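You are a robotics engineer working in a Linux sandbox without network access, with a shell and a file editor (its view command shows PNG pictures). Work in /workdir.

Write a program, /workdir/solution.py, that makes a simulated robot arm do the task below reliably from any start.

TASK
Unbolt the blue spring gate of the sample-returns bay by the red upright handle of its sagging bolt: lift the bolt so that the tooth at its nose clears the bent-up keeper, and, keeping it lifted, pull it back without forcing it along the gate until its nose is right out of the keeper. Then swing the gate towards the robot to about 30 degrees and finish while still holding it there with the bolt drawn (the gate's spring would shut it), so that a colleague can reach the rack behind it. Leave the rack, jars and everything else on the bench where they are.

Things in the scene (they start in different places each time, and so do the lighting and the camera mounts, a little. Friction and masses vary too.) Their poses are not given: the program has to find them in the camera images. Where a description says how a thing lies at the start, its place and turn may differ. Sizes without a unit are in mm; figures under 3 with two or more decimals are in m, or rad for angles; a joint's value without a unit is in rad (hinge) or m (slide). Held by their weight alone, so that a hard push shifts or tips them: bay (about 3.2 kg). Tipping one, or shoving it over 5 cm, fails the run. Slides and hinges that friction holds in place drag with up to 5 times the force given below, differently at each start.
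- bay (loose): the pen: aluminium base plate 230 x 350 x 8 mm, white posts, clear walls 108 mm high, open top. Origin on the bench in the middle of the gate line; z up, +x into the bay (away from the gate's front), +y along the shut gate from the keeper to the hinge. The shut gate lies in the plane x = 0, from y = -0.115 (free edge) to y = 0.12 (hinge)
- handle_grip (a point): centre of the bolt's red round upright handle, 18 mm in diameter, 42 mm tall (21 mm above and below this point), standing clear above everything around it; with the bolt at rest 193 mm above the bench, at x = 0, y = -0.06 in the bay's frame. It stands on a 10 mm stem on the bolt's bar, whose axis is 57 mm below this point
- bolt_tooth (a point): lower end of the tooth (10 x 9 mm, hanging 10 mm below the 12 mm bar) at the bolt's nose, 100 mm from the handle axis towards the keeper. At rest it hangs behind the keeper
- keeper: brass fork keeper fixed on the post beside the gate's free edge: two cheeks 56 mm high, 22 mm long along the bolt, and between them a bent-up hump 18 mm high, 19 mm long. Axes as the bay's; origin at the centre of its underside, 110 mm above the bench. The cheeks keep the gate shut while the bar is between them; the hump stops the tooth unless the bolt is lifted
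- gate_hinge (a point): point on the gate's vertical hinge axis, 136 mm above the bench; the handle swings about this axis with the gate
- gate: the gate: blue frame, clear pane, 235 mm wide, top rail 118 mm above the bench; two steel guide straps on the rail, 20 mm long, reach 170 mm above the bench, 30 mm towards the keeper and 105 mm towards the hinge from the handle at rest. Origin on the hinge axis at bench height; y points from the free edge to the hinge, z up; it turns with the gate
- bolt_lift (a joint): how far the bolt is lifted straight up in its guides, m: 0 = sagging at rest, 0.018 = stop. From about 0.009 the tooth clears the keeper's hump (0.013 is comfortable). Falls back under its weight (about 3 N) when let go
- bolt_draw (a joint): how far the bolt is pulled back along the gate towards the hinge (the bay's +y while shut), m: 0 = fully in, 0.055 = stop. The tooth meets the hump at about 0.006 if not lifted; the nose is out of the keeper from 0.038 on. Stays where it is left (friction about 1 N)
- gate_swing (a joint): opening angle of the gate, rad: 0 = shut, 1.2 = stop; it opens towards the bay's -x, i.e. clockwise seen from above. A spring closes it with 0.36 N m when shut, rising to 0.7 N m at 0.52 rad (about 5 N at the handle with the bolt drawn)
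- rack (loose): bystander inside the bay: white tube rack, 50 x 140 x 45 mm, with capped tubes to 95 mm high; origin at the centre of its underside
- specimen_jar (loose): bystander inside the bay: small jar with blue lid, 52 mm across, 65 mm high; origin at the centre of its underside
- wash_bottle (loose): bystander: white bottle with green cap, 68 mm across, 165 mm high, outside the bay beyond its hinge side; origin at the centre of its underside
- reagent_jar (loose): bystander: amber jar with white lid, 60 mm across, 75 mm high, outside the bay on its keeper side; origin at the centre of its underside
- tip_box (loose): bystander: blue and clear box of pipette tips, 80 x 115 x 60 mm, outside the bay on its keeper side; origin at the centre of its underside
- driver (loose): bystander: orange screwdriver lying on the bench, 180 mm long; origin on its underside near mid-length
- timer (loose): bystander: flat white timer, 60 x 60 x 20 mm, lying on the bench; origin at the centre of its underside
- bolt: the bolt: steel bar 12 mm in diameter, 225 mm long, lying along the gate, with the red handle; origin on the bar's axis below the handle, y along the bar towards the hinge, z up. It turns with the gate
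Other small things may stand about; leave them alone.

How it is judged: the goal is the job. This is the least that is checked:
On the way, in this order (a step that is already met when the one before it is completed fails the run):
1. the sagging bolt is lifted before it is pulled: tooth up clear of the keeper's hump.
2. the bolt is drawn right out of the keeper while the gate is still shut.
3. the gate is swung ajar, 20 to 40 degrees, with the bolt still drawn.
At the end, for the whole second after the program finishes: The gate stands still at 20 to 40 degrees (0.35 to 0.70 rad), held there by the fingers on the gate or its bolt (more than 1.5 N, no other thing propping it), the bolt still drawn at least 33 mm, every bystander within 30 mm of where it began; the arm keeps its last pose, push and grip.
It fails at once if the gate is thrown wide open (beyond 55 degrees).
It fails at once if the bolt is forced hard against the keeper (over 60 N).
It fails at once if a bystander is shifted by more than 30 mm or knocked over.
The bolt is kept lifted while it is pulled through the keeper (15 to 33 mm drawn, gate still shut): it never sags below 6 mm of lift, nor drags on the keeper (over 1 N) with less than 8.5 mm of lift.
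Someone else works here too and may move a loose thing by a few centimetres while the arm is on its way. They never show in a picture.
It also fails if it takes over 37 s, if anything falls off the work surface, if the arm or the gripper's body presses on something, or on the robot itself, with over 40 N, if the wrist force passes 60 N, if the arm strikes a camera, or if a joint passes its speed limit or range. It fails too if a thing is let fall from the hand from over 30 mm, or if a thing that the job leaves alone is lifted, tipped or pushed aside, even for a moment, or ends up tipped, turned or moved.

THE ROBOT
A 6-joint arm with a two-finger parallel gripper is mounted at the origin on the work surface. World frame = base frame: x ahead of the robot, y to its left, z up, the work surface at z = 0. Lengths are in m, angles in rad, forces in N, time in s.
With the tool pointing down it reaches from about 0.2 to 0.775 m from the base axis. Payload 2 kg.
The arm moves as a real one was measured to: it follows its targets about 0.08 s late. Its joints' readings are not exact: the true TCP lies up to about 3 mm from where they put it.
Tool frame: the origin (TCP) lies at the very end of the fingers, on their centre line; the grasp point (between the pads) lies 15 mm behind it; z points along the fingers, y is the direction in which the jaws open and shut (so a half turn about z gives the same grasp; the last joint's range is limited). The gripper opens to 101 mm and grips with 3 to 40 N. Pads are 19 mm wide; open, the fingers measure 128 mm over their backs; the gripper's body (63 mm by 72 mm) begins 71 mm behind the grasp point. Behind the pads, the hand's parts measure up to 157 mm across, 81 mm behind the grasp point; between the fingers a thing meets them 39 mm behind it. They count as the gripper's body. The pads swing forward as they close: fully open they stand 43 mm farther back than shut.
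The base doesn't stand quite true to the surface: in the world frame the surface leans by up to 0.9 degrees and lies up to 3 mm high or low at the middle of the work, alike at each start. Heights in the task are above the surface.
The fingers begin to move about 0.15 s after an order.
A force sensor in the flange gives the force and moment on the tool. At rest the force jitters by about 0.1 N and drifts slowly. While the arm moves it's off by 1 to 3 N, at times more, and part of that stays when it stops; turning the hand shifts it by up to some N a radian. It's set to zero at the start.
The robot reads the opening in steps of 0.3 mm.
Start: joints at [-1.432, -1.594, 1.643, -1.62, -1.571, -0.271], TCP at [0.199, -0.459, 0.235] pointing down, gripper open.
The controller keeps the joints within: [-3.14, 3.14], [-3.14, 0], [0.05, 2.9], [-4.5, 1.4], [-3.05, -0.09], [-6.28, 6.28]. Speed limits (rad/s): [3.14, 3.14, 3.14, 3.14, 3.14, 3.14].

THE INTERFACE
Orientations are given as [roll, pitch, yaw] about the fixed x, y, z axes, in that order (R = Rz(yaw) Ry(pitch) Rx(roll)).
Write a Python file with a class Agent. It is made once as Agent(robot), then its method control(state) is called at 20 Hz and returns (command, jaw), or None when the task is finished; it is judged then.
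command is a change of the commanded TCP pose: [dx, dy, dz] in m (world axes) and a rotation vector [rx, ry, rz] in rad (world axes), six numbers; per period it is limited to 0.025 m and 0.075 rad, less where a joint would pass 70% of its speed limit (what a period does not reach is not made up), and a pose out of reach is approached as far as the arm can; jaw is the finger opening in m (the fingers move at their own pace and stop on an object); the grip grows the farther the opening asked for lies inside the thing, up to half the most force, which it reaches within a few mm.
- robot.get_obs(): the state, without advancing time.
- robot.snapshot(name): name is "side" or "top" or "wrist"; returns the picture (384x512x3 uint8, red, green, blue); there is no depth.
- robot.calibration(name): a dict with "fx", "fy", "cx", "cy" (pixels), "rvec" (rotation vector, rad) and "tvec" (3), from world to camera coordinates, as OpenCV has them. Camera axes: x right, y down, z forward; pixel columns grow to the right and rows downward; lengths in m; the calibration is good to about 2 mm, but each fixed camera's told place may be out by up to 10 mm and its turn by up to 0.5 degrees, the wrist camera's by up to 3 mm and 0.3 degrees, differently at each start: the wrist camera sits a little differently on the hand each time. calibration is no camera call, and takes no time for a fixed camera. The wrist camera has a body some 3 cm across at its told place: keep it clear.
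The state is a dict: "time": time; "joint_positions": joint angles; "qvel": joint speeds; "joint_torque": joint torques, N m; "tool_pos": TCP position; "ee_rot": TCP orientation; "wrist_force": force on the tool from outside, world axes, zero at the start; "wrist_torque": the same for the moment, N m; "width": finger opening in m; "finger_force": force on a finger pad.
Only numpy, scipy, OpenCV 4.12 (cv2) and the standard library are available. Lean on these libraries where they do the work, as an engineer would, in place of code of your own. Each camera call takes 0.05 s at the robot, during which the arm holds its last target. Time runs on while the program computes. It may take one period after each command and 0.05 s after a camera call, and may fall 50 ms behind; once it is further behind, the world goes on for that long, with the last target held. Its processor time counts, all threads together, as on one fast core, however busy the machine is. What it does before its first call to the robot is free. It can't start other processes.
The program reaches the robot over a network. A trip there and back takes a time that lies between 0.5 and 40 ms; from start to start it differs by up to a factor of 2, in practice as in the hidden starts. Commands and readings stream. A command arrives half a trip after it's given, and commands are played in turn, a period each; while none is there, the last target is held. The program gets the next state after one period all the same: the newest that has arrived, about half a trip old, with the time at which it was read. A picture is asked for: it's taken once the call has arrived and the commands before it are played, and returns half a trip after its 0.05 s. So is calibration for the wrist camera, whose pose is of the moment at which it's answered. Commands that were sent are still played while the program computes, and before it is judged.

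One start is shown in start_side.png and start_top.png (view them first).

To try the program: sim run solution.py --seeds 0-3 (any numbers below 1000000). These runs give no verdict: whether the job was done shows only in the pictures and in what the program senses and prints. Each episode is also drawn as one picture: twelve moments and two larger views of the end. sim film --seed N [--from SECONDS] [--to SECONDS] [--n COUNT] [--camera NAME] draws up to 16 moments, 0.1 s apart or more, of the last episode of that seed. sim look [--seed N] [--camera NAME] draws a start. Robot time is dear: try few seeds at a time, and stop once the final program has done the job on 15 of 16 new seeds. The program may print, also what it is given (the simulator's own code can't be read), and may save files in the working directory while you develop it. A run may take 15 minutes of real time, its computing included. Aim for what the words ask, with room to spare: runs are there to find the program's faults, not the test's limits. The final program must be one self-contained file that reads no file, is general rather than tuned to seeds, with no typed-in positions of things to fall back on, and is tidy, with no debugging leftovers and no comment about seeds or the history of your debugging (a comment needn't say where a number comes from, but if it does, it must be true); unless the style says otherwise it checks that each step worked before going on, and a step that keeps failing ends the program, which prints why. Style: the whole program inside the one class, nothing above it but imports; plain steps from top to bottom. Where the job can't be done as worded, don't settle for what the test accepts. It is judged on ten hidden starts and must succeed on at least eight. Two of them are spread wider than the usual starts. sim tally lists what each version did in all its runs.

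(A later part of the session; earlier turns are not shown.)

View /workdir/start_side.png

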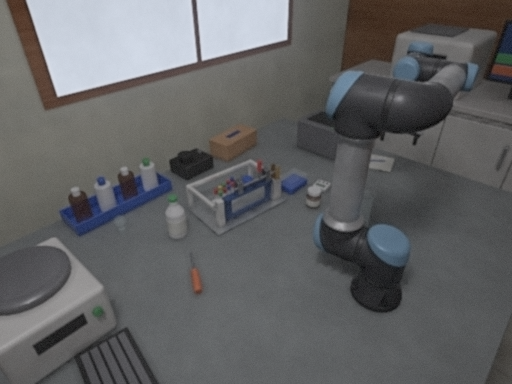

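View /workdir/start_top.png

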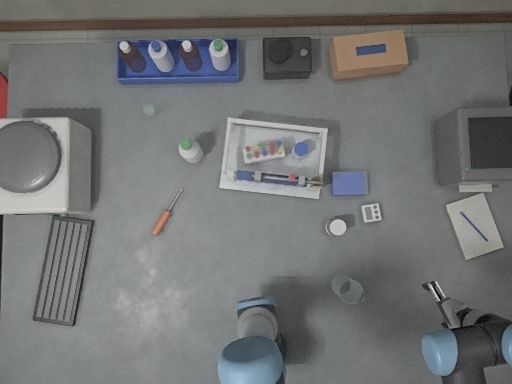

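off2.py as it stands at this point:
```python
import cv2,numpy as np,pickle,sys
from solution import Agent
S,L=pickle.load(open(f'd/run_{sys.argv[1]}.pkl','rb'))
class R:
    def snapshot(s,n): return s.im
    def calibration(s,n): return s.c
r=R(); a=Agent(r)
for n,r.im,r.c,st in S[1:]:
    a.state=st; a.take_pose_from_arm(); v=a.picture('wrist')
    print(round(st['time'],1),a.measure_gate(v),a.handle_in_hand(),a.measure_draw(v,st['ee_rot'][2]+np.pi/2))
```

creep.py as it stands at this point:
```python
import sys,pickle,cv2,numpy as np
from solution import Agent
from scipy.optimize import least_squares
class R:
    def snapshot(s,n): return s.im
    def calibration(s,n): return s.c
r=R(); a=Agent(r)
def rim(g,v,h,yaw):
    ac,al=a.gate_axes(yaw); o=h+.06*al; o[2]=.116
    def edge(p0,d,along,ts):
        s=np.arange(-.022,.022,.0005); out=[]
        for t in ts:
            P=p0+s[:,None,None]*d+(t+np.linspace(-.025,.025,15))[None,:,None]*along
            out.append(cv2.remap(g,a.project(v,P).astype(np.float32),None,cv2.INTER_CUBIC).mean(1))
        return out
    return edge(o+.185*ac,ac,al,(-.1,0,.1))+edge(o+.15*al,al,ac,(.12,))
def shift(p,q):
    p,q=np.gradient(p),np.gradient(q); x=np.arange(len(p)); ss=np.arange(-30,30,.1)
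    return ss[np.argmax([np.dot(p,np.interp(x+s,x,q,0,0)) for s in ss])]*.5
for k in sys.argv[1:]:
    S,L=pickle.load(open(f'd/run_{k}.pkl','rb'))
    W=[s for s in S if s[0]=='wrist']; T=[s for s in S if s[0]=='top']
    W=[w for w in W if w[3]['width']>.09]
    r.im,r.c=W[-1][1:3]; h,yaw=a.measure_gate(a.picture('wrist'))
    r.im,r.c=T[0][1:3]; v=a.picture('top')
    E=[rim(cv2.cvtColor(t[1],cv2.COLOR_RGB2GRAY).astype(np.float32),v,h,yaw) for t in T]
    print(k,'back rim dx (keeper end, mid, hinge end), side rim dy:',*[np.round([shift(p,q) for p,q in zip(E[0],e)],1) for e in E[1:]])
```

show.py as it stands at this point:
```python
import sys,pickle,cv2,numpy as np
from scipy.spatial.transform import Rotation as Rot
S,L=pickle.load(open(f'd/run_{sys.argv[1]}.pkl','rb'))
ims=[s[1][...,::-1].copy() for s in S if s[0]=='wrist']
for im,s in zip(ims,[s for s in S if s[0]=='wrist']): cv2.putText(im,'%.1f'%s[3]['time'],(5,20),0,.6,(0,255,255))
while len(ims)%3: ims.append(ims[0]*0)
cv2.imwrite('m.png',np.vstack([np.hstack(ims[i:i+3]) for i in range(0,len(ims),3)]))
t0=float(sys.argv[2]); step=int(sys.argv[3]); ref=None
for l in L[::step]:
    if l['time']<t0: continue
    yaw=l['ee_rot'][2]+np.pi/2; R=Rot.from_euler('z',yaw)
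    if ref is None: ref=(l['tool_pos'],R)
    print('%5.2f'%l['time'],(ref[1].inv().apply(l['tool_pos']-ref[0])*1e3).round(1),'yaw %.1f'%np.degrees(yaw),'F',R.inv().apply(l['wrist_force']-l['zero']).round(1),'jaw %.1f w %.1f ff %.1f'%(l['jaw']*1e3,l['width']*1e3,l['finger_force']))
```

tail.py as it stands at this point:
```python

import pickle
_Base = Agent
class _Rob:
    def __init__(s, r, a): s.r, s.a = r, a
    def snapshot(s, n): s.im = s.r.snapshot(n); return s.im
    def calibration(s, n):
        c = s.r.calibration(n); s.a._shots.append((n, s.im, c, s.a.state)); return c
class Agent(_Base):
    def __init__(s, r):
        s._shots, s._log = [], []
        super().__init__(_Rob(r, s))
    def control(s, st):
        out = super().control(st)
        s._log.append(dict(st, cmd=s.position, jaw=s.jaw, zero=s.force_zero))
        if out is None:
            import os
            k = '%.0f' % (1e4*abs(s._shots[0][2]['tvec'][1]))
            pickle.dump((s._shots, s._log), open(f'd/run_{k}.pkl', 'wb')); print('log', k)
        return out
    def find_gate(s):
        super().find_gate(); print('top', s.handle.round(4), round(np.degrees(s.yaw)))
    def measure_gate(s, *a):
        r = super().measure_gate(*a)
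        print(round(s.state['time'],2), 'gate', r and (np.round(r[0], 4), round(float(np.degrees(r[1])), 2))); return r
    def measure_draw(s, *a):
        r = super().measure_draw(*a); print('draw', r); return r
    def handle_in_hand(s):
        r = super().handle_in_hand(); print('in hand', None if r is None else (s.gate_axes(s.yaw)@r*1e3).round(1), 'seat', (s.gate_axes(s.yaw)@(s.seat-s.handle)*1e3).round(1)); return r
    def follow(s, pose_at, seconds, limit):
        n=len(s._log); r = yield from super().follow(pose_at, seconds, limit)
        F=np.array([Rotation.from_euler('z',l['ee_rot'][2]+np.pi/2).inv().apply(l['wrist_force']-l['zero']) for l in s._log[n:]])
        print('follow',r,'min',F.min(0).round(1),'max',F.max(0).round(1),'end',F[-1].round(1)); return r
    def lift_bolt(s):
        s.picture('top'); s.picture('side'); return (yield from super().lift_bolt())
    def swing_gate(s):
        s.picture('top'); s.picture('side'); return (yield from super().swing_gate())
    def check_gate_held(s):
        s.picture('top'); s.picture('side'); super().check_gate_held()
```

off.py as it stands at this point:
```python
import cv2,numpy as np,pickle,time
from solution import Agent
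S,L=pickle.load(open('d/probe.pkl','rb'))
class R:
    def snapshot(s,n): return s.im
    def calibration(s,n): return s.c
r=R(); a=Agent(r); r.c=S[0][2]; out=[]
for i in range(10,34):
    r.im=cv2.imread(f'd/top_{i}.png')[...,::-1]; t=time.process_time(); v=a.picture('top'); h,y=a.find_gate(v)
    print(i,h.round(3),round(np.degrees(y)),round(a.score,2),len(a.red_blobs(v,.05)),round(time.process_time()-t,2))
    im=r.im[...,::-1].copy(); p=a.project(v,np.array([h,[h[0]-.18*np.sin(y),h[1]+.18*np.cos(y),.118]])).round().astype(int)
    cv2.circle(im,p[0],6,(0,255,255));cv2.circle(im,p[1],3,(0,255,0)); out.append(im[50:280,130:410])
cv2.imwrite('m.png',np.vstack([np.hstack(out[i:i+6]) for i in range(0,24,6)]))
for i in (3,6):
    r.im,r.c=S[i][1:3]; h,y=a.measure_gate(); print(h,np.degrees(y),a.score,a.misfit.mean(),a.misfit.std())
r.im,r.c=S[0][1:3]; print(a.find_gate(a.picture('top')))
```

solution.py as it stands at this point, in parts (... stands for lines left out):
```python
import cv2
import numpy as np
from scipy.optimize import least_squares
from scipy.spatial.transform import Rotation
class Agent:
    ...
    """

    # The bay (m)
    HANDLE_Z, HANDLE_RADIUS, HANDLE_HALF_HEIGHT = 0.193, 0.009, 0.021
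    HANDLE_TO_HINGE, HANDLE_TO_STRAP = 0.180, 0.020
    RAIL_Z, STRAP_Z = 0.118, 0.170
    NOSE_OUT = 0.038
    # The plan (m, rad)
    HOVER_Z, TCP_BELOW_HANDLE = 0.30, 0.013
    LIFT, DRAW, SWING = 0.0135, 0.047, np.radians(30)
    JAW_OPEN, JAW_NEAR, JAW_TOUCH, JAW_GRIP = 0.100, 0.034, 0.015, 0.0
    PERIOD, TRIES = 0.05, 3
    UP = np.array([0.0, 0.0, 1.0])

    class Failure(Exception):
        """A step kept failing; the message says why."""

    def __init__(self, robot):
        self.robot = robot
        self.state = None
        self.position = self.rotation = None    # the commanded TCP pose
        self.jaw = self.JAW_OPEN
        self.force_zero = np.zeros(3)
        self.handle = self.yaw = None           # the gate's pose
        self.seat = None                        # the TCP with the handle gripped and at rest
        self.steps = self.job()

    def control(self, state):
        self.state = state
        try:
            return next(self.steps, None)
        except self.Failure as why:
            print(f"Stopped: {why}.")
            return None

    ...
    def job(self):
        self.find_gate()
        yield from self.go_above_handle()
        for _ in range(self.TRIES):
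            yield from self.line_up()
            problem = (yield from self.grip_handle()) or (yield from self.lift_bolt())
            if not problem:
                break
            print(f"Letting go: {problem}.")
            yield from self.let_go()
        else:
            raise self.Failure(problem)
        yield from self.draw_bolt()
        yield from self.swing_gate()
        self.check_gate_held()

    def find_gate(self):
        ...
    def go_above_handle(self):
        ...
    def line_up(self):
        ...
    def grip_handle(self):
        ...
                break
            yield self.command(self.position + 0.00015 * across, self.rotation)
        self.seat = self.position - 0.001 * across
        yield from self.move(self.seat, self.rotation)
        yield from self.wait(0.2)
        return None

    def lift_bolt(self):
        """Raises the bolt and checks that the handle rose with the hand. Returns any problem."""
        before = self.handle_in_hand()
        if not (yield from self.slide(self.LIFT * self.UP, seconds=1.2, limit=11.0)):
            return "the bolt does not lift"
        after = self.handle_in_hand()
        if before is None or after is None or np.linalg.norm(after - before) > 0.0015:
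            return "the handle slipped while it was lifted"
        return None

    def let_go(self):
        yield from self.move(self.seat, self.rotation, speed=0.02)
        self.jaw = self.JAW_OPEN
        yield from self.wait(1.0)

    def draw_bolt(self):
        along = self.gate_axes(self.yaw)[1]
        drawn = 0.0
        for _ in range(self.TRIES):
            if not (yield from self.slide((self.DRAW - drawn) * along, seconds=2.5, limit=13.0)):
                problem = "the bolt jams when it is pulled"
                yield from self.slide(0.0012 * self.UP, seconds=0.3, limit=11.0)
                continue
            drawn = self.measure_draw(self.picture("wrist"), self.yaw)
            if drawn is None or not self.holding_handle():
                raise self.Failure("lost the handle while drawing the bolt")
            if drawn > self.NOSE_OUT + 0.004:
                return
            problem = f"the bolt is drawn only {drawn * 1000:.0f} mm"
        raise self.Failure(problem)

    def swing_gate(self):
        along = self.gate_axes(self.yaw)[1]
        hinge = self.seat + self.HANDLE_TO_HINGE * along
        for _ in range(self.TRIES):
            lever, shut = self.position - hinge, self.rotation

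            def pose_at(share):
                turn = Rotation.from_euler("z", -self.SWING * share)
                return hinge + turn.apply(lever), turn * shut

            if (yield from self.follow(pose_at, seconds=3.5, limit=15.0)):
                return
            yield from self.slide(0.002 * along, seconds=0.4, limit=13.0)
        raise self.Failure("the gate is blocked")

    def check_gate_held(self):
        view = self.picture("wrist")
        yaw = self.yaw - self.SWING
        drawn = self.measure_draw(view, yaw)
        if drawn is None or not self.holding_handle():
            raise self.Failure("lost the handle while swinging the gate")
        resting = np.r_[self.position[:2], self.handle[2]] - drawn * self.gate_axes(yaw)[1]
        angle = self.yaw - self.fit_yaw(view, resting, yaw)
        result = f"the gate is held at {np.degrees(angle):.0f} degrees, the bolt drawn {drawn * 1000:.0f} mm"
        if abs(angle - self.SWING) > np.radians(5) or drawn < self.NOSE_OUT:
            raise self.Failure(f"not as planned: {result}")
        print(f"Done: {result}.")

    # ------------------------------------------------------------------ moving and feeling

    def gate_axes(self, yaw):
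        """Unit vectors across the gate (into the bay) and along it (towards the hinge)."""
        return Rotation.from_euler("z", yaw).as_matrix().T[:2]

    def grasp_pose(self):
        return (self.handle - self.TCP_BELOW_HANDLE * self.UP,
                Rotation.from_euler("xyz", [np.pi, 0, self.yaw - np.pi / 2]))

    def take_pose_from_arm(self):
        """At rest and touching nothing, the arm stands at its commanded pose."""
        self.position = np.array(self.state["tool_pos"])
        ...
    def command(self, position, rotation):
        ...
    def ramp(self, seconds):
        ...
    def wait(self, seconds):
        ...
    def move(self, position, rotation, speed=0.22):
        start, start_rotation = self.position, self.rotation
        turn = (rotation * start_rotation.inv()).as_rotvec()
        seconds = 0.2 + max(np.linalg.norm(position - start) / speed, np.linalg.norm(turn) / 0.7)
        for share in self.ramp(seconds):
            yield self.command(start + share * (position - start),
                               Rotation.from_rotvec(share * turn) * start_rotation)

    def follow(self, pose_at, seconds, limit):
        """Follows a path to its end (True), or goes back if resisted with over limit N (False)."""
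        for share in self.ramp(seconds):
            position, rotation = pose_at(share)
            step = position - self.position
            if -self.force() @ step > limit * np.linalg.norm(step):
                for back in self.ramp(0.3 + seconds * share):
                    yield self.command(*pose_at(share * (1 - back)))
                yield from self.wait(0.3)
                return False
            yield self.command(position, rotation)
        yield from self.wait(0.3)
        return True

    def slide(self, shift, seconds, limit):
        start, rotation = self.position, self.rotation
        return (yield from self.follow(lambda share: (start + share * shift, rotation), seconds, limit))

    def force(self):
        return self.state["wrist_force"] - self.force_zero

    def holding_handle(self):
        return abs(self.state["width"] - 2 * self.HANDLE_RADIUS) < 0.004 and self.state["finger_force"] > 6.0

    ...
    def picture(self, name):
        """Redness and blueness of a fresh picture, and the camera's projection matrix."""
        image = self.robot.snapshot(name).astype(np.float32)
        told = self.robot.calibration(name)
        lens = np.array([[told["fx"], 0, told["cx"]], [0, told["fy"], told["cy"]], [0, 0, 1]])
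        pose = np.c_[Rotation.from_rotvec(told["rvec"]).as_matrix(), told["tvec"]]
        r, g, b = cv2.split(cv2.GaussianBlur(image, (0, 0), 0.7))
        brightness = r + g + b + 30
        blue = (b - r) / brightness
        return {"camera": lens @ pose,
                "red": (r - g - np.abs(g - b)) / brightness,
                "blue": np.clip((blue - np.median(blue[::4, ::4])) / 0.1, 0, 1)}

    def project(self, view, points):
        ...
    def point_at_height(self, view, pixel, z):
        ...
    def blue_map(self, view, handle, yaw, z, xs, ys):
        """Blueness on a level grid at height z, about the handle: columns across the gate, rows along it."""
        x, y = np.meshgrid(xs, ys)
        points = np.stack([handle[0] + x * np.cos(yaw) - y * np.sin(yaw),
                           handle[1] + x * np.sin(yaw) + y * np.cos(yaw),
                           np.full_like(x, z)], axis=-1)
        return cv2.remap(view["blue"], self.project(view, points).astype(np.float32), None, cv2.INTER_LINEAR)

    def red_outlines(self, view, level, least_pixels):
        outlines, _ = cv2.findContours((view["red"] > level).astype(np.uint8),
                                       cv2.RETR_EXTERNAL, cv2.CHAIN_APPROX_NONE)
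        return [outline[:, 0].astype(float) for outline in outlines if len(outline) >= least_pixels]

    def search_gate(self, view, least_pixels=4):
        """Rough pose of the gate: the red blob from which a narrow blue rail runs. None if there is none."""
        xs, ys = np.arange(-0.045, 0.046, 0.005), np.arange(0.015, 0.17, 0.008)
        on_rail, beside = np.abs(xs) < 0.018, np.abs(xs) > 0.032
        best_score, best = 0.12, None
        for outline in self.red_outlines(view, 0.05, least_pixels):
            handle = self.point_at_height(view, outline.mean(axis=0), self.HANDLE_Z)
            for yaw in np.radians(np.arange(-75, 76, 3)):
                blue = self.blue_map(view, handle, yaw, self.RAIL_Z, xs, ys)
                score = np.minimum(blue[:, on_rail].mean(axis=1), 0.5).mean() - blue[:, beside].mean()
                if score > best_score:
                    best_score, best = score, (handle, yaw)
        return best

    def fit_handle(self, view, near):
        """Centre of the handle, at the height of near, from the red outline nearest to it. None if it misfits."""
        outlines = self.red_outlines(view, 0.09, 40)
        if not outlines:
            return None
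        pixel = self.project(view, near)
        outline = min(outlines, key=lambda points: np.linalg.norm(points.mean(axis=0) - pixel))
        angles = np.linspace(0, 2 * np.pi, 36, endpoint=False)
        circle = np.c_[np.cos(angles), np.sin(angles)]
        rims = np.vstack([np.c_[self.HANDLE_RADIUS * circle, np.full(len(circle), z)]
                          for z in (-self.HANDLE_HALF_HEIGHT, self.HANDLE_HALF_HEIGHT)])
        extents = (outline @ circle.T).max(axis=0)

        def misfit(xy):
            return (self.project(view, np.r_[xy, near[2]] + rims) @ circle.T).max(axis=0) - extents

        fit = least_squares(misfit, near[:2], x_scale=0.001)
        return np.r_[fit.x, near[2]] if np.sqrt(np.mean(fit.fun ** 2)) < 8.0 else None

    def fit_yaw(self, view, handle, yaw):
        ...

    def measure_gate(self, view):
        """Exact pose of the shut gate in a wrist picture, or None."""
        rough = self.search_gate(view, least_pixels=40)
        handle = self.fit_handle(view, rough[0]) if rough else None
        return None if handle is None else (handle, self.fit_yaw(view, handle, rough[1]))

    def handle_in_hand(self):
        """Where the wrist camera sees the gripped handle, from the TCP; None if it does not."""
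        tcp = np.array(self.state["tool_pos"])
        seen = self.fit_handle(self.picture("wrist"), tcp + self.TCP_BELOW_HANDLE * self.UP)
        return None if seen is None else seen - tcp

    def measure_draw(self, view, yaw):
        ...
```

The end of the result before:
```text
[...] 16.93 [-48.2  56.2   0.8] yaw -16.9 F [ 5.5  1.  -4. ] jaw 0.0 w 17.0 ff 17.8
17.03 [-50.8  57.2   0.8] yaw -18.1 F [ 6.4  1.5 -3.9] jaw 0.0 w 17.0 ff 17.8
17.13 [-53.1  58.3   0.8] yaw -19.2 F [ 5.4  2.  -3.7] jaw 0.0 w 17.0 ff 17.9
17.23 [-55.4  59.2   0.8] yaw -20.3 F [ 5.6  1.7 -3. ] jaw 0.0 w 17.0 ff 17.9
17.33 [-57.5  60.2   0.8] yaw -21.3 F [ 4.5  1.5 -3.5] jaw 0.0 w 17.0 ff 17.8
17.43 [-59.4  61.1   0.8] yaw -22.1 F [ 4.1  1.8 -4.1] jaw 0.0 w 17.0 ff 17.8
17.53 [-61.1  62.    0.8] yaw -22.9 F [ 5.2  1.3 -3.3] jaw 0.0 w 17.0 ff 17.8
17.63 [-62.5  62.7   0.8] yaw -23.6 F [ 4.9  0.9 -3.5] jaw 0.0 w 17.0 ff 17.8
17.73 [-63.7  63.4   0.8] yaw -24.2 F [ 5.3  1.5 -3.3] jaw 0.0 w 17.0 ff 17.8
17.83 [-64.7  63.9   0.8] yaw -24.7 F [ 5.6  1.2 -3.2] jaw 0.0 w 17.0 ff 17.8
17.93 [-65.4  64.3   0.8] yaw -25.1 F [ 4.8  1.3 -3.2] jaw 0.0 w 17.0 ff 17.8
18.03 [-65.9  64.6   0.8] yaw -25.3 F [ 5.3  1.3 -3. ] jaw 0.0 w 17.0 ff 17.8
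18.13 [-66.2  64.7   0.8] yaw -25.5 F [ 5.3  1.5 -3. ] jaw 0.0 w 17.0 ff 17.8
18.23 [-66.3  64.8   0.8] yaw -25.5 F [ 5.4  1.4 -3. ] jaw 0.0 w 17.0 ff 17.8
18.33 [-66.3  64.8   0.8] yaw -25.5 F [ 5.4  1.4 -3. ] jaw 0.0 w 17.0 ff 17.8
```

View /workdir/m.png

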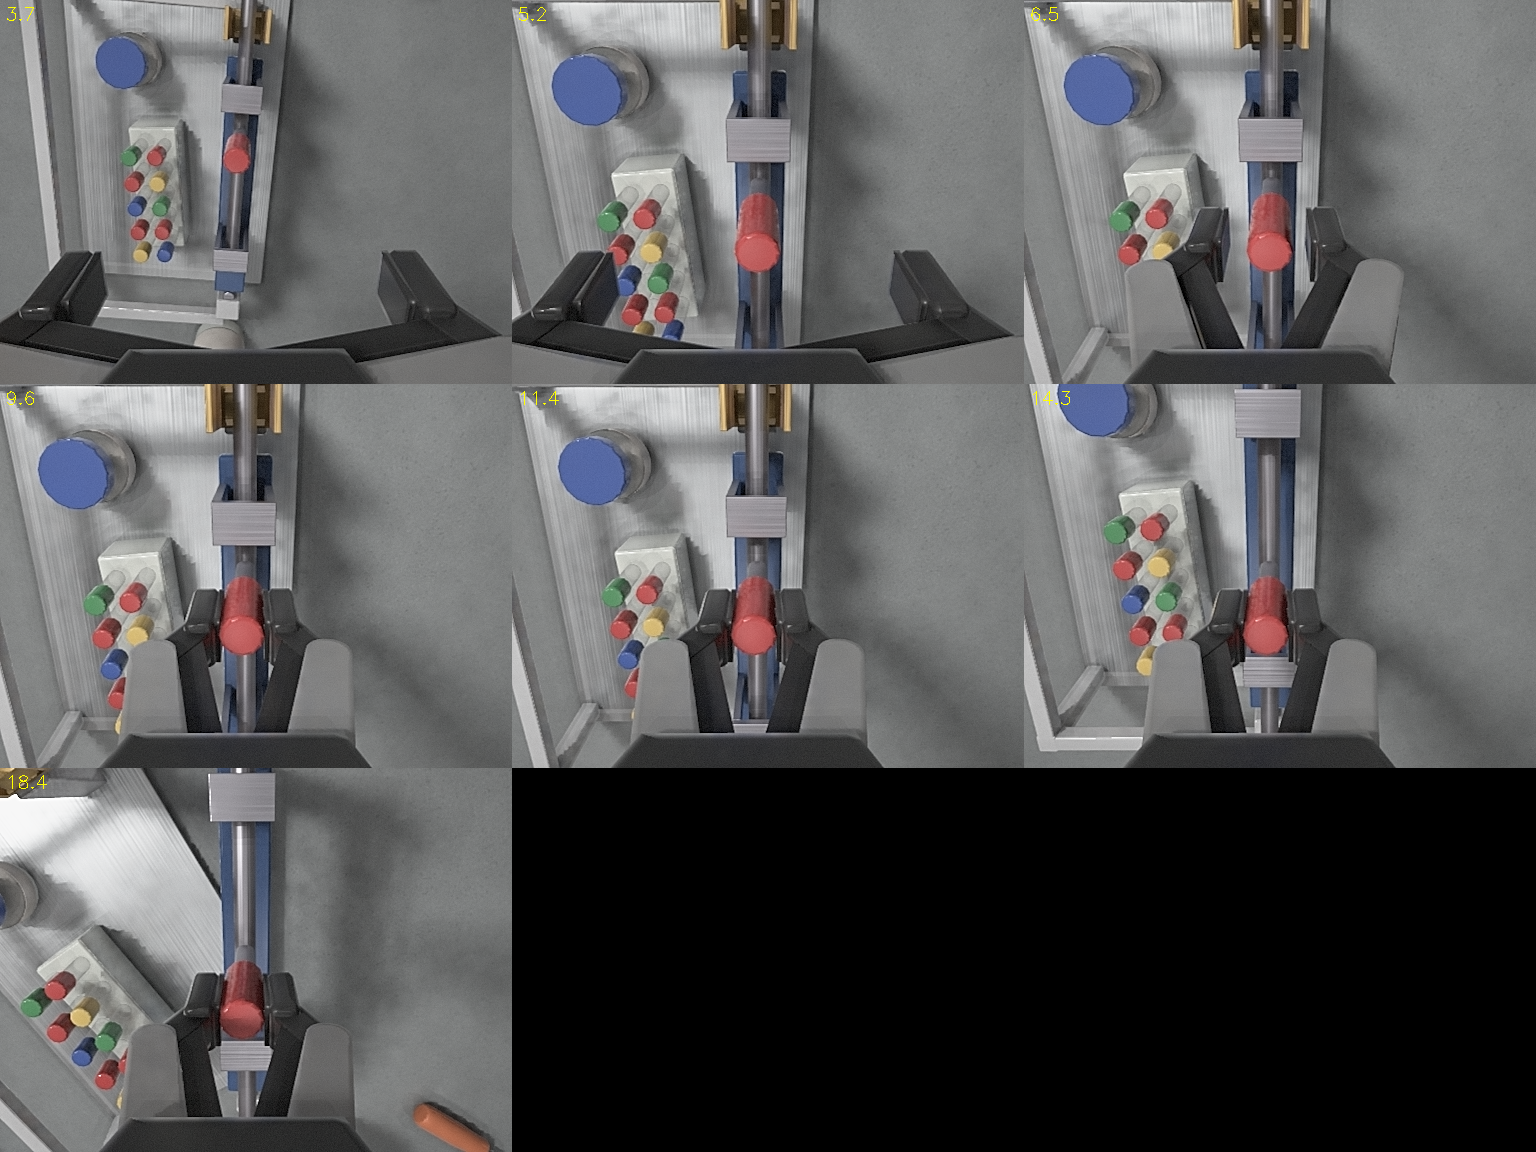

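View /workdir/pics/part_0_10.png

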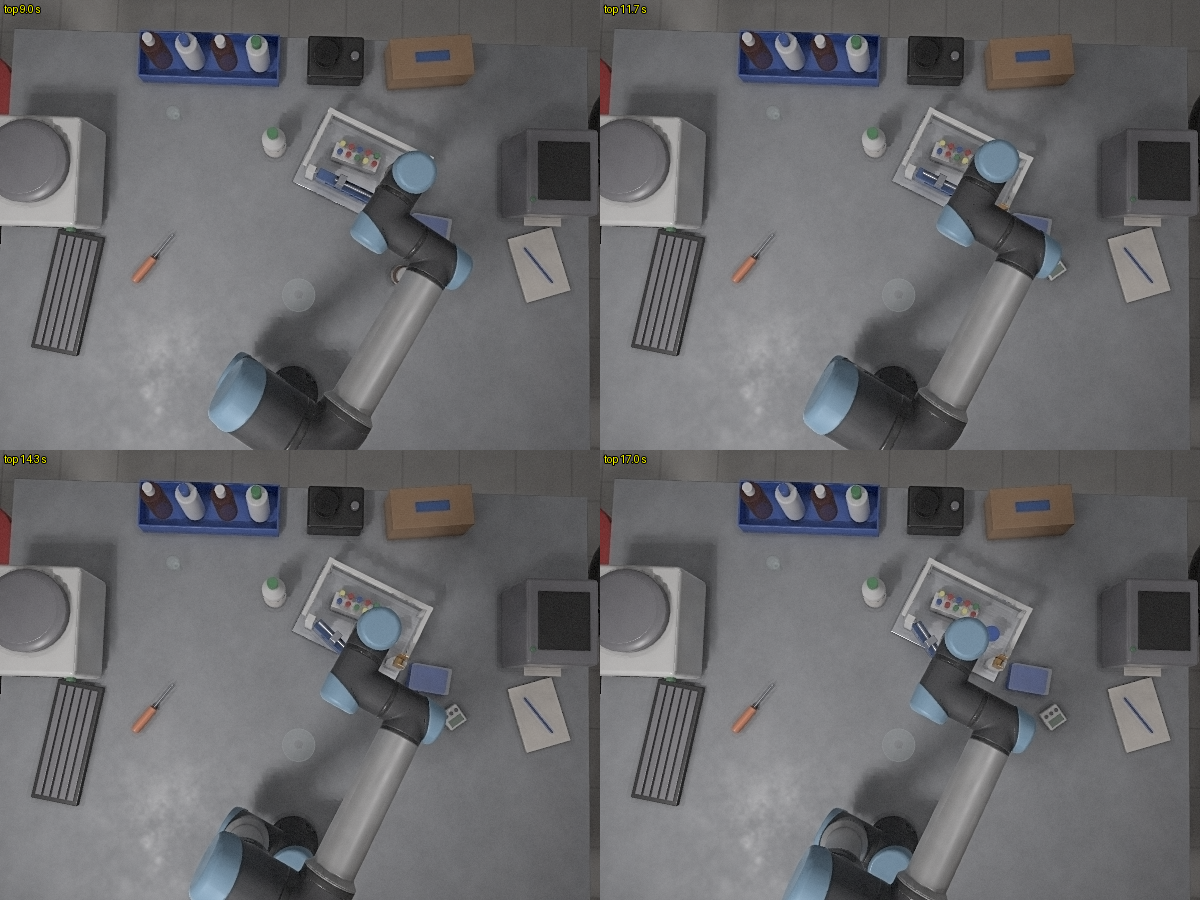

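```bash
cd /workdir; python3 - <<'E'
s=open('solution.py').read()
def rep(a,b):
    global s
    assert s.count(a)==1,a
    s=s.replace(a,b)
def between(a,b,new):
    global s
    i=s.index(a); j=s.index(b,i) if b else len(s)
    s=s[:i]+new+s[j:]
rep("# The plan (m, rad)","# The plan (m, rad, N, s)")
rep("    PERIOD, TRIES = 0.05, 3\n","    PRESS = 10.0\n    PERIOD, TRIES = 0.05, 3\n")
rep("""at rest
        self.steps""","""at rest
        self.drawn = 0.0                        # the bolt's draw, as last seen
        self.steps""")
rep("""        yield from self.swing_gate()
""","""        yield from self.lean_on_bolt()
        yield from self.swing_gate()
""")
between("    def lift_bolt(self):","    def let_go",'''    def lift_bolt(self):
        """Raises the bolt and checks that the handle rose with the hand. Returns any problem."""
        before = self.picture("wrist")
        pixel = self.project(before, self.handle)
        if not (yield from self.slide(self.LIFT * self.UP, seconds=1.2, limit=11.0)):
            return "the bolt does not lift"
        if not self.holding_handle() or self.red_shift(before, self.picture("wrist"), pixel) > 3:
            return "the handle slipped while it was lifted"
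        return None

''')
between("    def draw_bolt(self):","    # ------------------------------------------------------------------ moving",'''    def draw_bolt(self):
        along = self.gate_axes(self.yaw)[1]
        for _ in range(self.TRIES):
            if not (yield from self.slide((self.DRAW - self.drawn) * along, seconds=2.5, limit=13.0)):
                problem = "the bolt jams when it is pulled"
                yield from self.slide(0.0012 * self.UP, seconds=0.3, limit=11.0)
                continue
            if not self.holding_handle():
                raise self.Failure("lost the handle while drawing the bolt")
            self.drawn = self.measure_draw(self.picture("wrist"), self.yaw)
            if self.drawn > self.NOSE_OUT + 0.005:
                return
            problem = f"the bolt is drawn only {self.drawn * 1000:.0f} mm"
            if (self.position - self.seat) @ along - self.drawn > 0.02:
                raise self.Failure(f"the bay slides along with the hand: {problem}")
        raise self.Failure(problem)

    def lean_on_bolt(self):
        """Sets the drawn bolt down and leans on it, so that the gate's spring does not drag the bay along."""
        if not (yield from self.slide((self.seat[2] - self.position[2]) * self.UP, seconds=1.2, limit=15.0)):
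            raise self.Failure("the drawn bolt does not go down")
        for _ in range(16):
            yield self.command(self.pressed(self.position), self.rotation)

    def swing_gate(self):
        along = self.gate_axes(self.yaw)[1]
        hinge = self.position + (self.HANDLE_TO_HINGE - self.drawn) * along
        for _ in range(self.TRIES):
            lever, shut = self.position - hinge, self.rotation

            def pose_at(share):
                turn = Rotation.from_euler("z", -self.SWING * share)
                return hinge + turn.apply(lever), turn * shut

            if (yield from self.follow(pose_at, seconds=3.5, limit=15.0, pressing=True)):
                return
            yield from self.slide(0.002 * along, seconds=0.4, limit=13.0)
        raise self.Failure("the gate is blocked")

    def check_gate_held(self):
        if not self.holding_handle():
            raise self.Failure("lost the handle while swinging the gate")
        view = self.picture("wrist")
        yaw = self.yaw - self.SWING
        drawn = self.measure_draw(view, yaw)
        angle = self.yaw - self.fit_yaw(view, self.position - drawn * self.gate_axes(yaw)[1], yaw)
        result = f"the gate is held at {np.degrees(angle):.0f} degrees, the bolt drawn {drawn * 1000:.0f} mm"
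        if abs(angle - self.SWING) > np.radians(5) or drawn < self.NOSE_OUT:
            raise self.Failure(f"not as planned: {result}")
        print(f"Done: {result}.")

''')
between("    def follow(self","    def slide",'''    def follow(self, pose_at, seconds, limit, pressing=False):
        """Follows a path to its end (True), or goes back if resisted with over limit N (False)."""
        def step_to(share):
            position, rotation = pose_at(share)
            return self.command(self.pressed(position) if pressing else position, rotation)

        for share in self.ramp(seconds):
            heading = pose_at(share + 0.01)[0] - pose_at(share)[0]
            if -self.force() @ heading > limit * np.linalg.norm(heading):
                for back in self.ramp(0.3 + seconds * share):
                    yield step_to(share * (1 - back))
                yield from self.wait(0.3)
                return False
            yield step_to(share)
        yield from self.wait(0.3)
        return True

''')
rep("    def force(self):",'''    def pressed(self, position):
        """The position, at the height that brings the hand's downward push nearer to PRESS."""
        z = self.position[2] + 0.00002 * (self.force()[2] - self.PRESS)
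        return np.r_[position[:2], np.clip(z, self.seat[2] - 0.005, self.seat[2] + 0.003)]

    def force(self):''')
rep("def red_outlines(self, view, level, least_pixels)","def red_outlines(self, view, least_pixels)")
rep('(view["red"] > level).astype(np.uint8),\n                                       cv2','view["red"], cv2')
rep('"red": (r - g - np.abs(g - b)) / brightness,','"red": (r - g - np.abs(g - b) > 0.05 * brightness).astype(np.uint8),')
rep("Redness and blueness of a fresh picture","The red mask and the blueness of a fresh picture")
rep("self.red_outlines(view, 0.05, least_pixels)","self.red_outlines(view, least_pixels)")
rep("self.red_outlines(view, 0.09, 40)","self.red_outlines(view, 40)")
rep("np.sqrt(np.mean(fit.fun ** 2)) < 8.0","np.median(np.abs(fit.fun)) < 7.0")
between("    def handle_in_hand",None,'''    def red_shift(self, before, after, pixel):
        """By how many rows the red shape about a pixel has moved. A row is about 1 mm of slip in the grip."""
        centre, reach = tuple(pixel), 15
        shape = cv2.getRectSubPix(before["red"] * 255, (50, 110), centre)
        area = cv2.getRectSubPix(after["red"] * 255, (56, 110 + 2 * reach), centre)
        best_row = cv2.minMaxLoc(cv2.matchTemplate(area, shape, cv2.TM_SQDIFF))[2][1]
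        return abs(best_row - reach)

    def measure_draw(self, view, yaw):
        """How far the gripped bolt is drawn: from the length of blue rail up to the keeper-side strap."""
        gaps = np.arange(0.016, 0.11, 0.0005)
        blue = self.blue_map(view, self.state["tool_pos"], yaw, self.STRAP_Z, np.linspace(-0.015, 0.015, 31), -gaps)
        strap = np.lib.stride_tricks.sliding_window_view(blue.mean(axis=1) < 0.22, 20).all(axis=1)
        return gaps[np.argmax(strap)] - self.HANDLE_TO_STRAP
''')
open('solution.py','w').write(s)
t=open('tail.py').read()
i=t.index("    def handle_in_hand"); j=t.index("    def follow")
t=t[:i]+"""    def red_shift(s,*a):
        r = super().red_shift(*a); print('slip', r, 'seat', (s.gate_axes(s.yaw)@(s.seat-s.handle)*1e3).round(1)); return r
"""+t[j:]
t=t.replace("def follow(s, pose_at, seconds, limit)","def follow(s, *a, **k)").replace("follow(pose_at, seconds, limit)","follow(*a, **k)").replace("s.picture('side'); ","").replace("'end',F[-1].round(1))","'end',F[-1].round(1),'z %.1f'%((s.position[2]-s.seat[2])*1e3))")
open('tail.py','w').write(t)
E
cat > off2.py <<'E'
import cv2,numpy as np,pickle,sys
import solution
from solution import Agent
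ls=solution.least_squares; last=[None]
def spy(*a,**k): last[0]=ls(*a,**k); return last[0]
solution.least_squares=spy
class R:
    def snapshot(s,n): return s.im
    def calibration(s,n): return s.c
for k in sys.argv[1:]:
  S,L=pickle.load(open(f'd/run_{k}.pkl','rb')); r=R(); a=Agent(r); pv=None; print(k)
  for n,r.im,r.c,st in S[1:]:
    if n!='wrist': continue
    a.state=st; v=a.picture('wrist'); yaw=st['ee_rot'][2]+np.pi/2
    if st['width']>.03:
        g=a.measure_gate(v); print('  ',round(st['time'],1),g and (g[0].round(4),np.degrees(g[1]).round(1)),np.median(abs(last[0].fun)).round(1))
    else:
        b=a.blue_map(v,st['tool_pos'],yaw,.17,np.linspace(-.015,.015,31),-np.arange(.016,.09,.004)).mean(1)
        print('  ',round(st['time'],1),'slip',pv and a.red_shift(pv,v,px),'draw %.1f'%(1e3*a.measure_draw(v,yaw)),(b*100).astype(int))
        if pv is None:
            pv=v; px=a.project(v,st['tool_pos']+[0,0,.013]); print('   shifted by 5:',a.red_shift(v,dict(red=np.roll(v['red'],5,0)),px))
E
python3 off2.py 0 5209 4980 5049
```

```bash
cd /workdir; for s in $(seq 100 179); do f=$(sim look --seed $s --camera top | awk '{print $2}'); mv $f d/top_$s.png; done
cat > off.py <<'E'
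import cv2,numpy as np,pickle,glob
from solution import Agent
S,L=pickle.load(open('d/probe.pkl','rb'))
class R:
    def snapshot(s,n): return s.im
    def calibration(s,n): return s.c
r=R(); a=Agent(r); r.c=S[0][2]; rows=[]; out=[]
xs, ys = np.arange(-0.045, 0.046, 0.005), np.arange(0.015, 0.17, 0.008); on,be=np.abs(xs)<.018,np.abs(xs)>.032
for f in sorted(glob.glob('d/top_*.png')):
    r.im=cv2.imread(f)[...,::-1]; v=a.picture('top'); sc=[]
    for o in a.red_outlines(v,4):
        h=a.point_at_height(v,o.mean(0),.193)
        q=max((np.minimum(b[:,on].mean(1),.5).mean()-b[:,be].mean(),y) for y in range(-75,76,3) for b in [a.blue_map(v,h,np.radians(y),.118,xs,ys)])
        sc.append((q[0],q[1],h,len(o),o.mean(0)))
    sc.sort(key=lambda t:-t[0]); u,w=sc[0][4].round().astype(int)
    R_,G,B=cv2.split(cv2.GaussianBlur(r.im.astype(np.float32),(0,0),.7)); red=((R_-G-abs(G-B))/(R_+G+B+30))[w-2:w+3,u-2:u+3].max()
    rows.append((int(f[6:-4]),sc[0][0],sc[1][0],sc[0][1],*sc[0][2][:2],sc[0][3],red))
    im=r.im[...,::-1].copy(); cv2.circle(im,(u,w),7,(0,255,255)); c=im[w-50:w+40,u-75:u+45].copy(); cv2.putText(c,f[6:-4],(0,10),0,.35,(0,255,255)); out.append(c)
A=np.array(rows); np.set_printoptions(suppress=True,precision=3,linewidth=150)
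print('seed score second yaw x y npx red'); print(A.min(0)); print(A.max(0))
for c,sg in ((1,1),(2,-1),(7,1),(3,1),(3,-1),(4,-1),(4,1),(5,1),(5,-1)): print(c,sg); print(A[np.argsort(sg*A[:,c])[:3]])
cv2.imwrite('m.png',np.vstack([np.hstack(out[i:i+13]) for i in range(0,104,13)]))
E
python3 off.py
```

View /workdir/m.png

```text
0
   3.2 (array([ 0.5764, -0.2067,  0.193 ]), np.float64(-24.5)) 1.5
   4.4 (array([ 0.5764, -0.2076,  0.193 ]), np.float64(-24.4)) 2.1
   5.1 (array([ 0.5764, -0.2077,  0.193 ]), np.float64(-24.4)) 2.1
   6.7 (array([ 0.5764, -0.2078,  0.193 ]), np.float64(-24.5)) 2.2
   8.9 slip None draw 4.5 [49 48 22  6  7  7  7 28 48 50 51 52 21  6  1  0  0  0  0]
   shifted by 5: 5
   10.2 slip 0 draw 4.5 [48 48 24  5  6  7  8 27 47 50 51 50 13  5  1  0  0  0  0]
   12.4 slip 0 draw 48.0 [47 47 47 48 48 48 48 48 48 48 48 48 49 16  8  8  8  8 48]
   16.5 slip 0 draw 48.0 [50 50 49 50 50 52 51 51 51 51 52 51 50 17  8  8  8  8 45]
5209
   3.8 (array([0.55  , 0.0063, 0.193 ]), np.float64(25.2)) 2.0
   5.2 (array([0.5505, 0.0055, 0.193 ]), np.float64(25.1)) 2.2
   6.6 (array([0.5505, 0.0055, 0.193 ]), np.float64(25.1)) 2.4
   9.7 slip None draw 1.5 [42 41  0  0  0  0  0 33 34 43 43 43  4  3  0  0  0  0  0]
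   shifted by 5: 5
   11.5 slip 0 draw 1.5 [42 41  0  0  0  0  0 34 39 41 42 42  3  3  0  0  0  0  0]
   14.4 slip 0 draw 48.5 [41 40 41 42 42 43 43 43 42 43 43 44 43 28  0  0  0  0  8]
   18.5 slip 0 draw 48.5 [42 43 44 45 47 49 46 46 46 47 45 44 43 27  0  0  0  0  7]
4980
   3.7 (array([ 0.5942, -0.079 ,  0.193 ]), np.float64(4.5)) 0.5
   5.2 (array([ 0.5943, -0.0787,  0.193 ]), np.float64(4.5)) 0.8
   6.5 (array([ 0.5942, -0.0788,  0.193 ]), np.float64(4.5)) 0.8
   9.6 slip None draw 3.0 [44 43  2  0  0  1  1 14 30 44 47 47 14  3  0  0  0  0  0]
   shifted by 5: 5
   11.4 slip 0 draw 3.0 [44 43  2  0  0  0  0 24 40 46 47 45 11  3  0  0  0  0  0]
   14.3 slip 0 draw 50.0 [43 43 44 45 45 44 44 44 45 45 44 44 45 44  2  3  3  3  2]
   18.4 slip 0 draw 50.0 [46 46 46 47 47 50 51 49 48 48 48 48 47 46  2  3  3  3  2]
5049
   3.2 (array([ 0.5459, -0.1289,  0.193 ]), np.float64(19.3)) 0.9
   4.7 (array([ 0.5459, -0.1291,  0.193 ]), np.float64(19.4)) 1.2
   6.0 (array([ 0.546 , -0.1291,  0.193 ]), np.float64(19.3)) 1.3
   9.0 slip None draw 1.0 [45 40  1  4  5  6  8 42 41 47 47 47  8  6  0  0  0  0  0]
   shifted by 5: 5
   10.7 slip 0 draw 1.0 [46 43  2  3  5  6  7 40 42 47 47 45  7  6  0  0  0  0  0]
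   13.7 slip 0 draw 48.5 [45 46 45 45 45 45 45 45 45 46 45 45 45 28  8  8  8  8 18]
   17.7 slip 0 draw 48.5 [48 47 46 47 48 48 48 48 47 46 46 46 47 23  7  8  7  7 29]
```

```text
seed score second yaw x y npx red
[ 10.      0.292   0.076 -21.      0.462  -0.186  14.      0.106]
[179.      0.463   0.301  30.      0.644   0.118  23.      0.216]
1 1
[[ 14.      0.292   0.097  21.      0.632  -0.049  18.      0.139]
 [ 24.      0.301   0.13   30.      0.533   0.001  17.      0.156]
 [151.      0.31    0.125  12.      0.597   0.03   14.      0.106]]
2 -1
[[168.      0.366   0.301  12.      0.566  -0.076  21.      0.166]
 [104.      0.406   0.292  -9.      0.574   0.04   19.      0.149]
 [102.      0.327   0.276  18.      0.533  -0.054  15.      0.109]]
7 1
[[151.      0.31    0.125  12.      0.597   0.03   14.      0.106]
 [102.      0.327   0.276  18.      0.533  -0.054  15.      0.109]
 [173.      0.311   0.132   0.      0.479  -0.069  17.      0.11 ]]
3 1
[[ 10.      0.43    0.113 -21.      0.579  -0.186  19.      0.152]
 [ 20.      0.463   0.1   -12.      0.585  -0.088  22.      0.161]
 [139.      0.393   0.115  -9.      0.57   -0.012  17.      0.14 ]]
3 -1
[[176.      0.341   0.127  30.      0.586  -0.094  22.      0.154]
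 [ 24.      0.301   0.13   30.      0.533   0.001  17.      0.156]
 [101.      0.458   0.107  27.      0.636   0.026  21.      0.165]]
4 -1
[[134.      0.365   0.114  21.      0.644  -0.033  20.      0.128]
 [163.      0.376   0.155  27.      0.641  -0.103  22.      0.179]
 [101.      0.458   0.107  27.      0.636   0.026  21.      0.165]]
4 1
[[161.      0.437   0.116  12.      0.462  -0.011  16.      0.133]
 [ 21.      0.348   0.139  12.      0.472   0.034  15.      0.12 ]
 [164.      0.356   0.129   0.      0.473  -0.16   20.      0.153]]
5 1
[[ 10.      0.43    0.113 -21.      0.579  -0.186  19.      0.152]
 [ 16.      0.439   0.12    0.      0.544  -0.179  20.      0.156]
 [120.      0.346   0.128  18.      0.587  -0.17   21.      0.156]]
5 -1
[[179.      0.4     0.132   0.      0.579   0.118  20.      0.131]
 [171.      0.331   0.117  18.      0.568   0.107  17.      0.123]
 [138.      0.324   0.108  18.      0.502   0.102  17.      0.131]]
```

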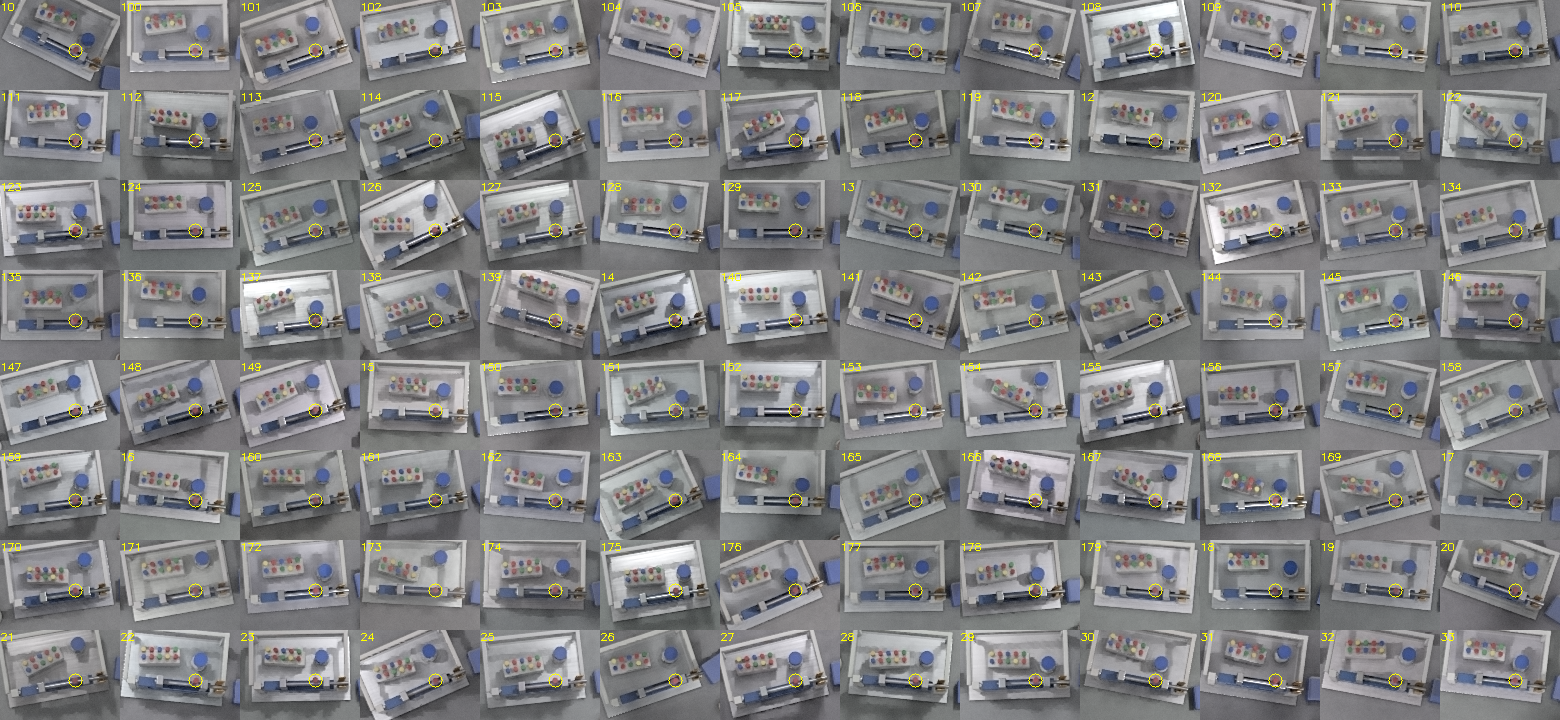

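```bash
cd /workdir; cat solution.py tail.py > dev.py; sim run dev.py --seeds 25 | tee o.txt; sim run dev.py --seeds 168 | tee -a o.txt; python3 creep.py $(awk '$1=="log"{print $2}' o.txt); python3 show.py 4980 14 3
```

```text
seed 25: ran (21.92 s, 0.05 s of it while the program computed)
  peaks (forces smoothed over 0.04 s; joint_speed as a share of its limit): {'wrist_N': 12.04, 'joint_speed': 0.26}
  printed:
    top [ 0.587  -0.0816  0.193 ] 9
    3.62 gate (array([ 0.5942, -0.079 ,  0.193 ]), 4.5)
    5.09 gate (array([ 0.5942, -0.0787,  0.193 ]), 4.5)
    follow True min [ 1.8 -1.4 -4.4] max [ 3.  -0.1  2.3] end [ 2.3 -0.6 -3.9] z 13.5
    slip 0 seat [-2.1  0. ]
    follow True min [ 2.  -5.1 -4. ] max [ 3.5 -0.9 -2.4] end [ 2.4 -3.7 -3. ] z 13.5
    draw 0.050000000000000044
    follow True min [ 2.2 -4.  -3.3] max [ 3.5 -2.8  3.1] end [ 2.9 -2.8  2.8] z 0.0
    follow True min [ 0.7 -2.8  8.7] max [ 6.6  1.  11. ] end [ 6.6  0.7 10.1] z -1.0
    draw 0.050000000000000044
    Done: the gate is held at 30 degrees, the bolt drawn 50 mm.
    log 4980
seed 25 drawn, picture: /workdir/pics/film_6_25.png
1 run
seed 168: ran (22.41 s)
  peaks (forces smoothed over 0.04 s; joint_speed as a share of its limit): {'wrist_N': 12.05, 'joint_speed': 0.26}
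  printed:
    top [ 0.5922 -0.1008  0.193 ] 9
    3.52 gate (array([ 0.5901, -0.0959,  0.193 ]), 3.8)
    4.97 gate (array([ 0.5909, -0.0959,  0.193 ]), 3.8)
    follow True min [ 1.2 -2.2 -4.8] max [ 2.2 -0.8  3.3] end [ 2.1 -2.2 -4.3] z 13.5
    slip 0 seat [1.9 0. ]
    follow True min [ 1.3 -6.1 -4.3] max [ 2.8 -2.  -3. ] end [ 2.2 -5.5 -3.2] z 13.5
    draw 0.04850000000000004
    follow True min [ 1.7 -5.4 -3.6] max [ 2.4 -3.5  5. ] end [ 1.9 -3.8  4.4] z 0.0
    follow True min [ 0.6 -4.   8.8] max [ 5.8 -2.4 11.1] end [ 5.3 -3.  10.2] z -0.6
    draw 0.04850000000000004
    Done: the gate is held at 30 degrees, the bolt drawn 49 mm.
    log 5376
seed 168 drawn, picture: /workdir/pics/film_7_168.png
1 run
4980 back rim dx (keeper end, mid, hinge end), side rim dy: [0. 0. 0. 0.] [0. 0. 0. 0.] [0. 0. 0. 0.]
5376 back rim dx (keeper end, mid, hinge end), side rim dy: [0. 1. 0. 0.] [0.  0.5 0.  0. ] [0.  0.5 0.  0. ]
14.00 [0. 0. 0.] yaw 4.5 F [ 2.5 -3.7 -3.1] jaw 0.0 w 17.0 ff 17.8
14.28 [ 0.  0. -0.] yaw 4.5 F [ 2.6 -3.9 -2.9] jaw 0.0 w 17.0 ff 17.8
14.43 [ 0.  -0.  -0.2] yaw 4.5 F [ 2.2 -3.8 -2.4] jaw 0.0 w 17.0 ff 17.8
14.57 [ 0.   0.  -1.3] yaw 4.5 F [ 2.6 -3.4 -2.3] jaw 0.0 w 17.0 ff 17.8
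14.72 [ 0.   0.  -3.2] yaw 4.5 F [ 2.7 -4.  -2.8] jaw 0.0 w 17.0 ff 17.8
14.88 [-0.   0.  -5.7] yaw 4.5 F [ 2.9 -3.6 -2.9] jaw 0.0 w 17.0 ff 17.8
15.03 [-0.   0.  -8.3] yaw 4.5 F [ 3.5 -3.4 -3.3] jaw 0.0 w 17.0 ff 17.8
15.18 [ -0.    0.  -10.7] yaw 4.5 F [ 3.  -3.4 -2.3] jaw 0.0 w 17.0 ff 17.8
15.32 [ -0.    0.  -12.5] yaw 4.5 F [ 2.8 -3.4 -2.5] jaw 0.0 w 17.0 ff 17.7
15.47 [  0.2   0.  -13. ] yaw 4.5 F [ 2.9 -2.9  3.1] jaw 0.0 w 17.0 ff 18.4
15.62 [  0.3   0.  -13. ] yaw 4.5 F [ 2.9 -2.9  2.9] jaw 0.0 w 17.0 ff 18.4
15.78 [  0.3   0.  -13. ] yaw 4.5 F [ 2.8 -3.   3. ] jaw 0.0 w 17.0 ff 18.4
15.93 [  0.3   0.  -13. ] yaw 4.5 F [ 1.9 -2.2  6. ] jaw 0.0 w 17.0 ff 18.7
16.07 [  0.4  -0.  -13.1] yaw 4.5 F [ 1.1 -2.2  8.5] jaw 0.0 w 17.0 ff 19.0
16.23 [  0.4  -0.  -13.1] yaw 4.5 F [ 1.  -2.   9.2] jaw 0.0 w 17.0 ff 19.1
16.38 [  0.4  -0.  -13.1] yaw 4.5 F [ 0.7 -1.7  9.9] jaw 0.0 w 17.0 ff 19.1
16.52 [  0.4  -0.  -13.1] yaw 4.5 F [ 0.9 -2.   9.9] jaw 0.0 w 17.0 ff 19.2
16.76 [  0.4  -0.  -13.1] yaw 4.5 F [ 1.3 -2.1  9.9] jaw 0.0 w 17.0 ff 19.2
16.91 [  0.1  -0.1 -13.1] yaw 4.3 F [ 3.3 -2.6  8.9] jaw 0.0 w 17.0 ff 19.1
17.06 [ -1.   -0.1 -13.1] yaw 3.8 F [ 3.1 -2.4  9.6] jaw 0.0 w 17.0 ff 19.2
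17.21 [ -2.6  -0.1 -13.2] yaw 3.0 F [ 2.9 -2.5  9.9] jaw 0.0 w 17.0 ff 19.2
17.36 [ -4.8   0.  -13.2] yaw 2.1 F [ 3.6 -2.4  9.8] jaw 0.0 w 17.0 ff 19.2
17.51 [ -7.6   0.2 -13.2] yaw 0.8 F [ 2.8 -2.5  9.8] jaw 0.0 w 17.0 ff 19.3
17.66 [-10.8   0.4 -13.2] yaw -0.6 F [ 4.  -2.  10.2] jaw 0.0 w 17.0 ff 19.3
17.81 [-14.4   0.8 -13.2] yaw -2.2 F [ 4.6 -2.5  9.5] jaw 0.0 w 17.0 ff 19.2
17.96 [-18.3   1.3 -13.2] yaw -3.9 F [ 4.3 -1.9 10.4] jaw 0.0 w 17.0 ff 19.3
18.11 [-22.4   2.  -13.2] yaw -5.8 F [ 4.1 -1.7  9.9] jaw 0.0 w 17.0 ff 19.3
18.26 [-26.8   2.8 -13.2] yaw -7.7 F [ 4.4 -1.4  9.8] jaw 0.0 w 17.0 ff 19.3
18.41 [-31.2   3.9 -13.2] yaw -9.7 F [ 4.8 -2.6  9.9] jaw 0.0 w 17.0 ff 19.4
18.56 [-35.6   5.1 -13.2] yaw -11.7 F [ 4.4 -1.4 10.4] jaw 0.0 w 17.0 ff 19.4
18.71 [-39.9   6.4 -13.2] yaw -13.7 F [ 5.3 -1.4  9.1] jaw 0.0 w 17.0 ff 19.4
18.86 [-44.    7.8 -13.2] yaw -15.7 F [ 5.7 -1.  10.1] jaw 0.0 w 17.0 ff 19.4
19.01 [-47.9   9.3 -13.2] yaw -17.5 F [ 5.9 -0.2  9.7] jaw 0.0 w 17.0 ff 19.4
19.16 [-51.4  10.9 -13.2] yaw -19.2 F [ 6.  -0.2 11. ] jaw 0.0 w 17.0 ff 19.5
19.31 [-54.6  12.4 -13.2] yaw -20.8 F [ 6.  -0.4 10.5] jaw 0.0 w 17.0 ff 19.4
19.46 [-57.4  13.7 -13.2] yaw -22.2 F [ 5.6 -0.4 10.4] jaw 0.0 w 17.0 ff 19.4
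19.61 [-59.8  14.9 -13.2] yaw -23.3 F [ 5.2  0.2 10.4] jaw 0.0 w 17.0 ff 19.4
19.76 [-61.6  15.9 -13.2] yaw -24.2 F [ 6.   0.6 10. ] jaw 0.0 w 17.0 ff 19.4
19.91 [-62.9  16.7 -13.2] yaw -24.9 F [6.3 1.  9.7] jaw 0.0 w 17.0 ff 19.4
20.06 [-63.8  17.2 -13.1] yaw -25.3 F [6.5 0.9 9.8] jaw 0.0 w 17.0 ff 19.4
20.21 [-64.1  17.3 -13.2] yaw -25.5 F [ 6.4  0.5 10. ] jaw 0.0 w 17.0 ff 19.5
20.36 [-64.1  17.3 -13.2] yaw -25.5 F [ 6.6  0.7 10.1] jaw 0.0 w 17.0 ff 19.5
```

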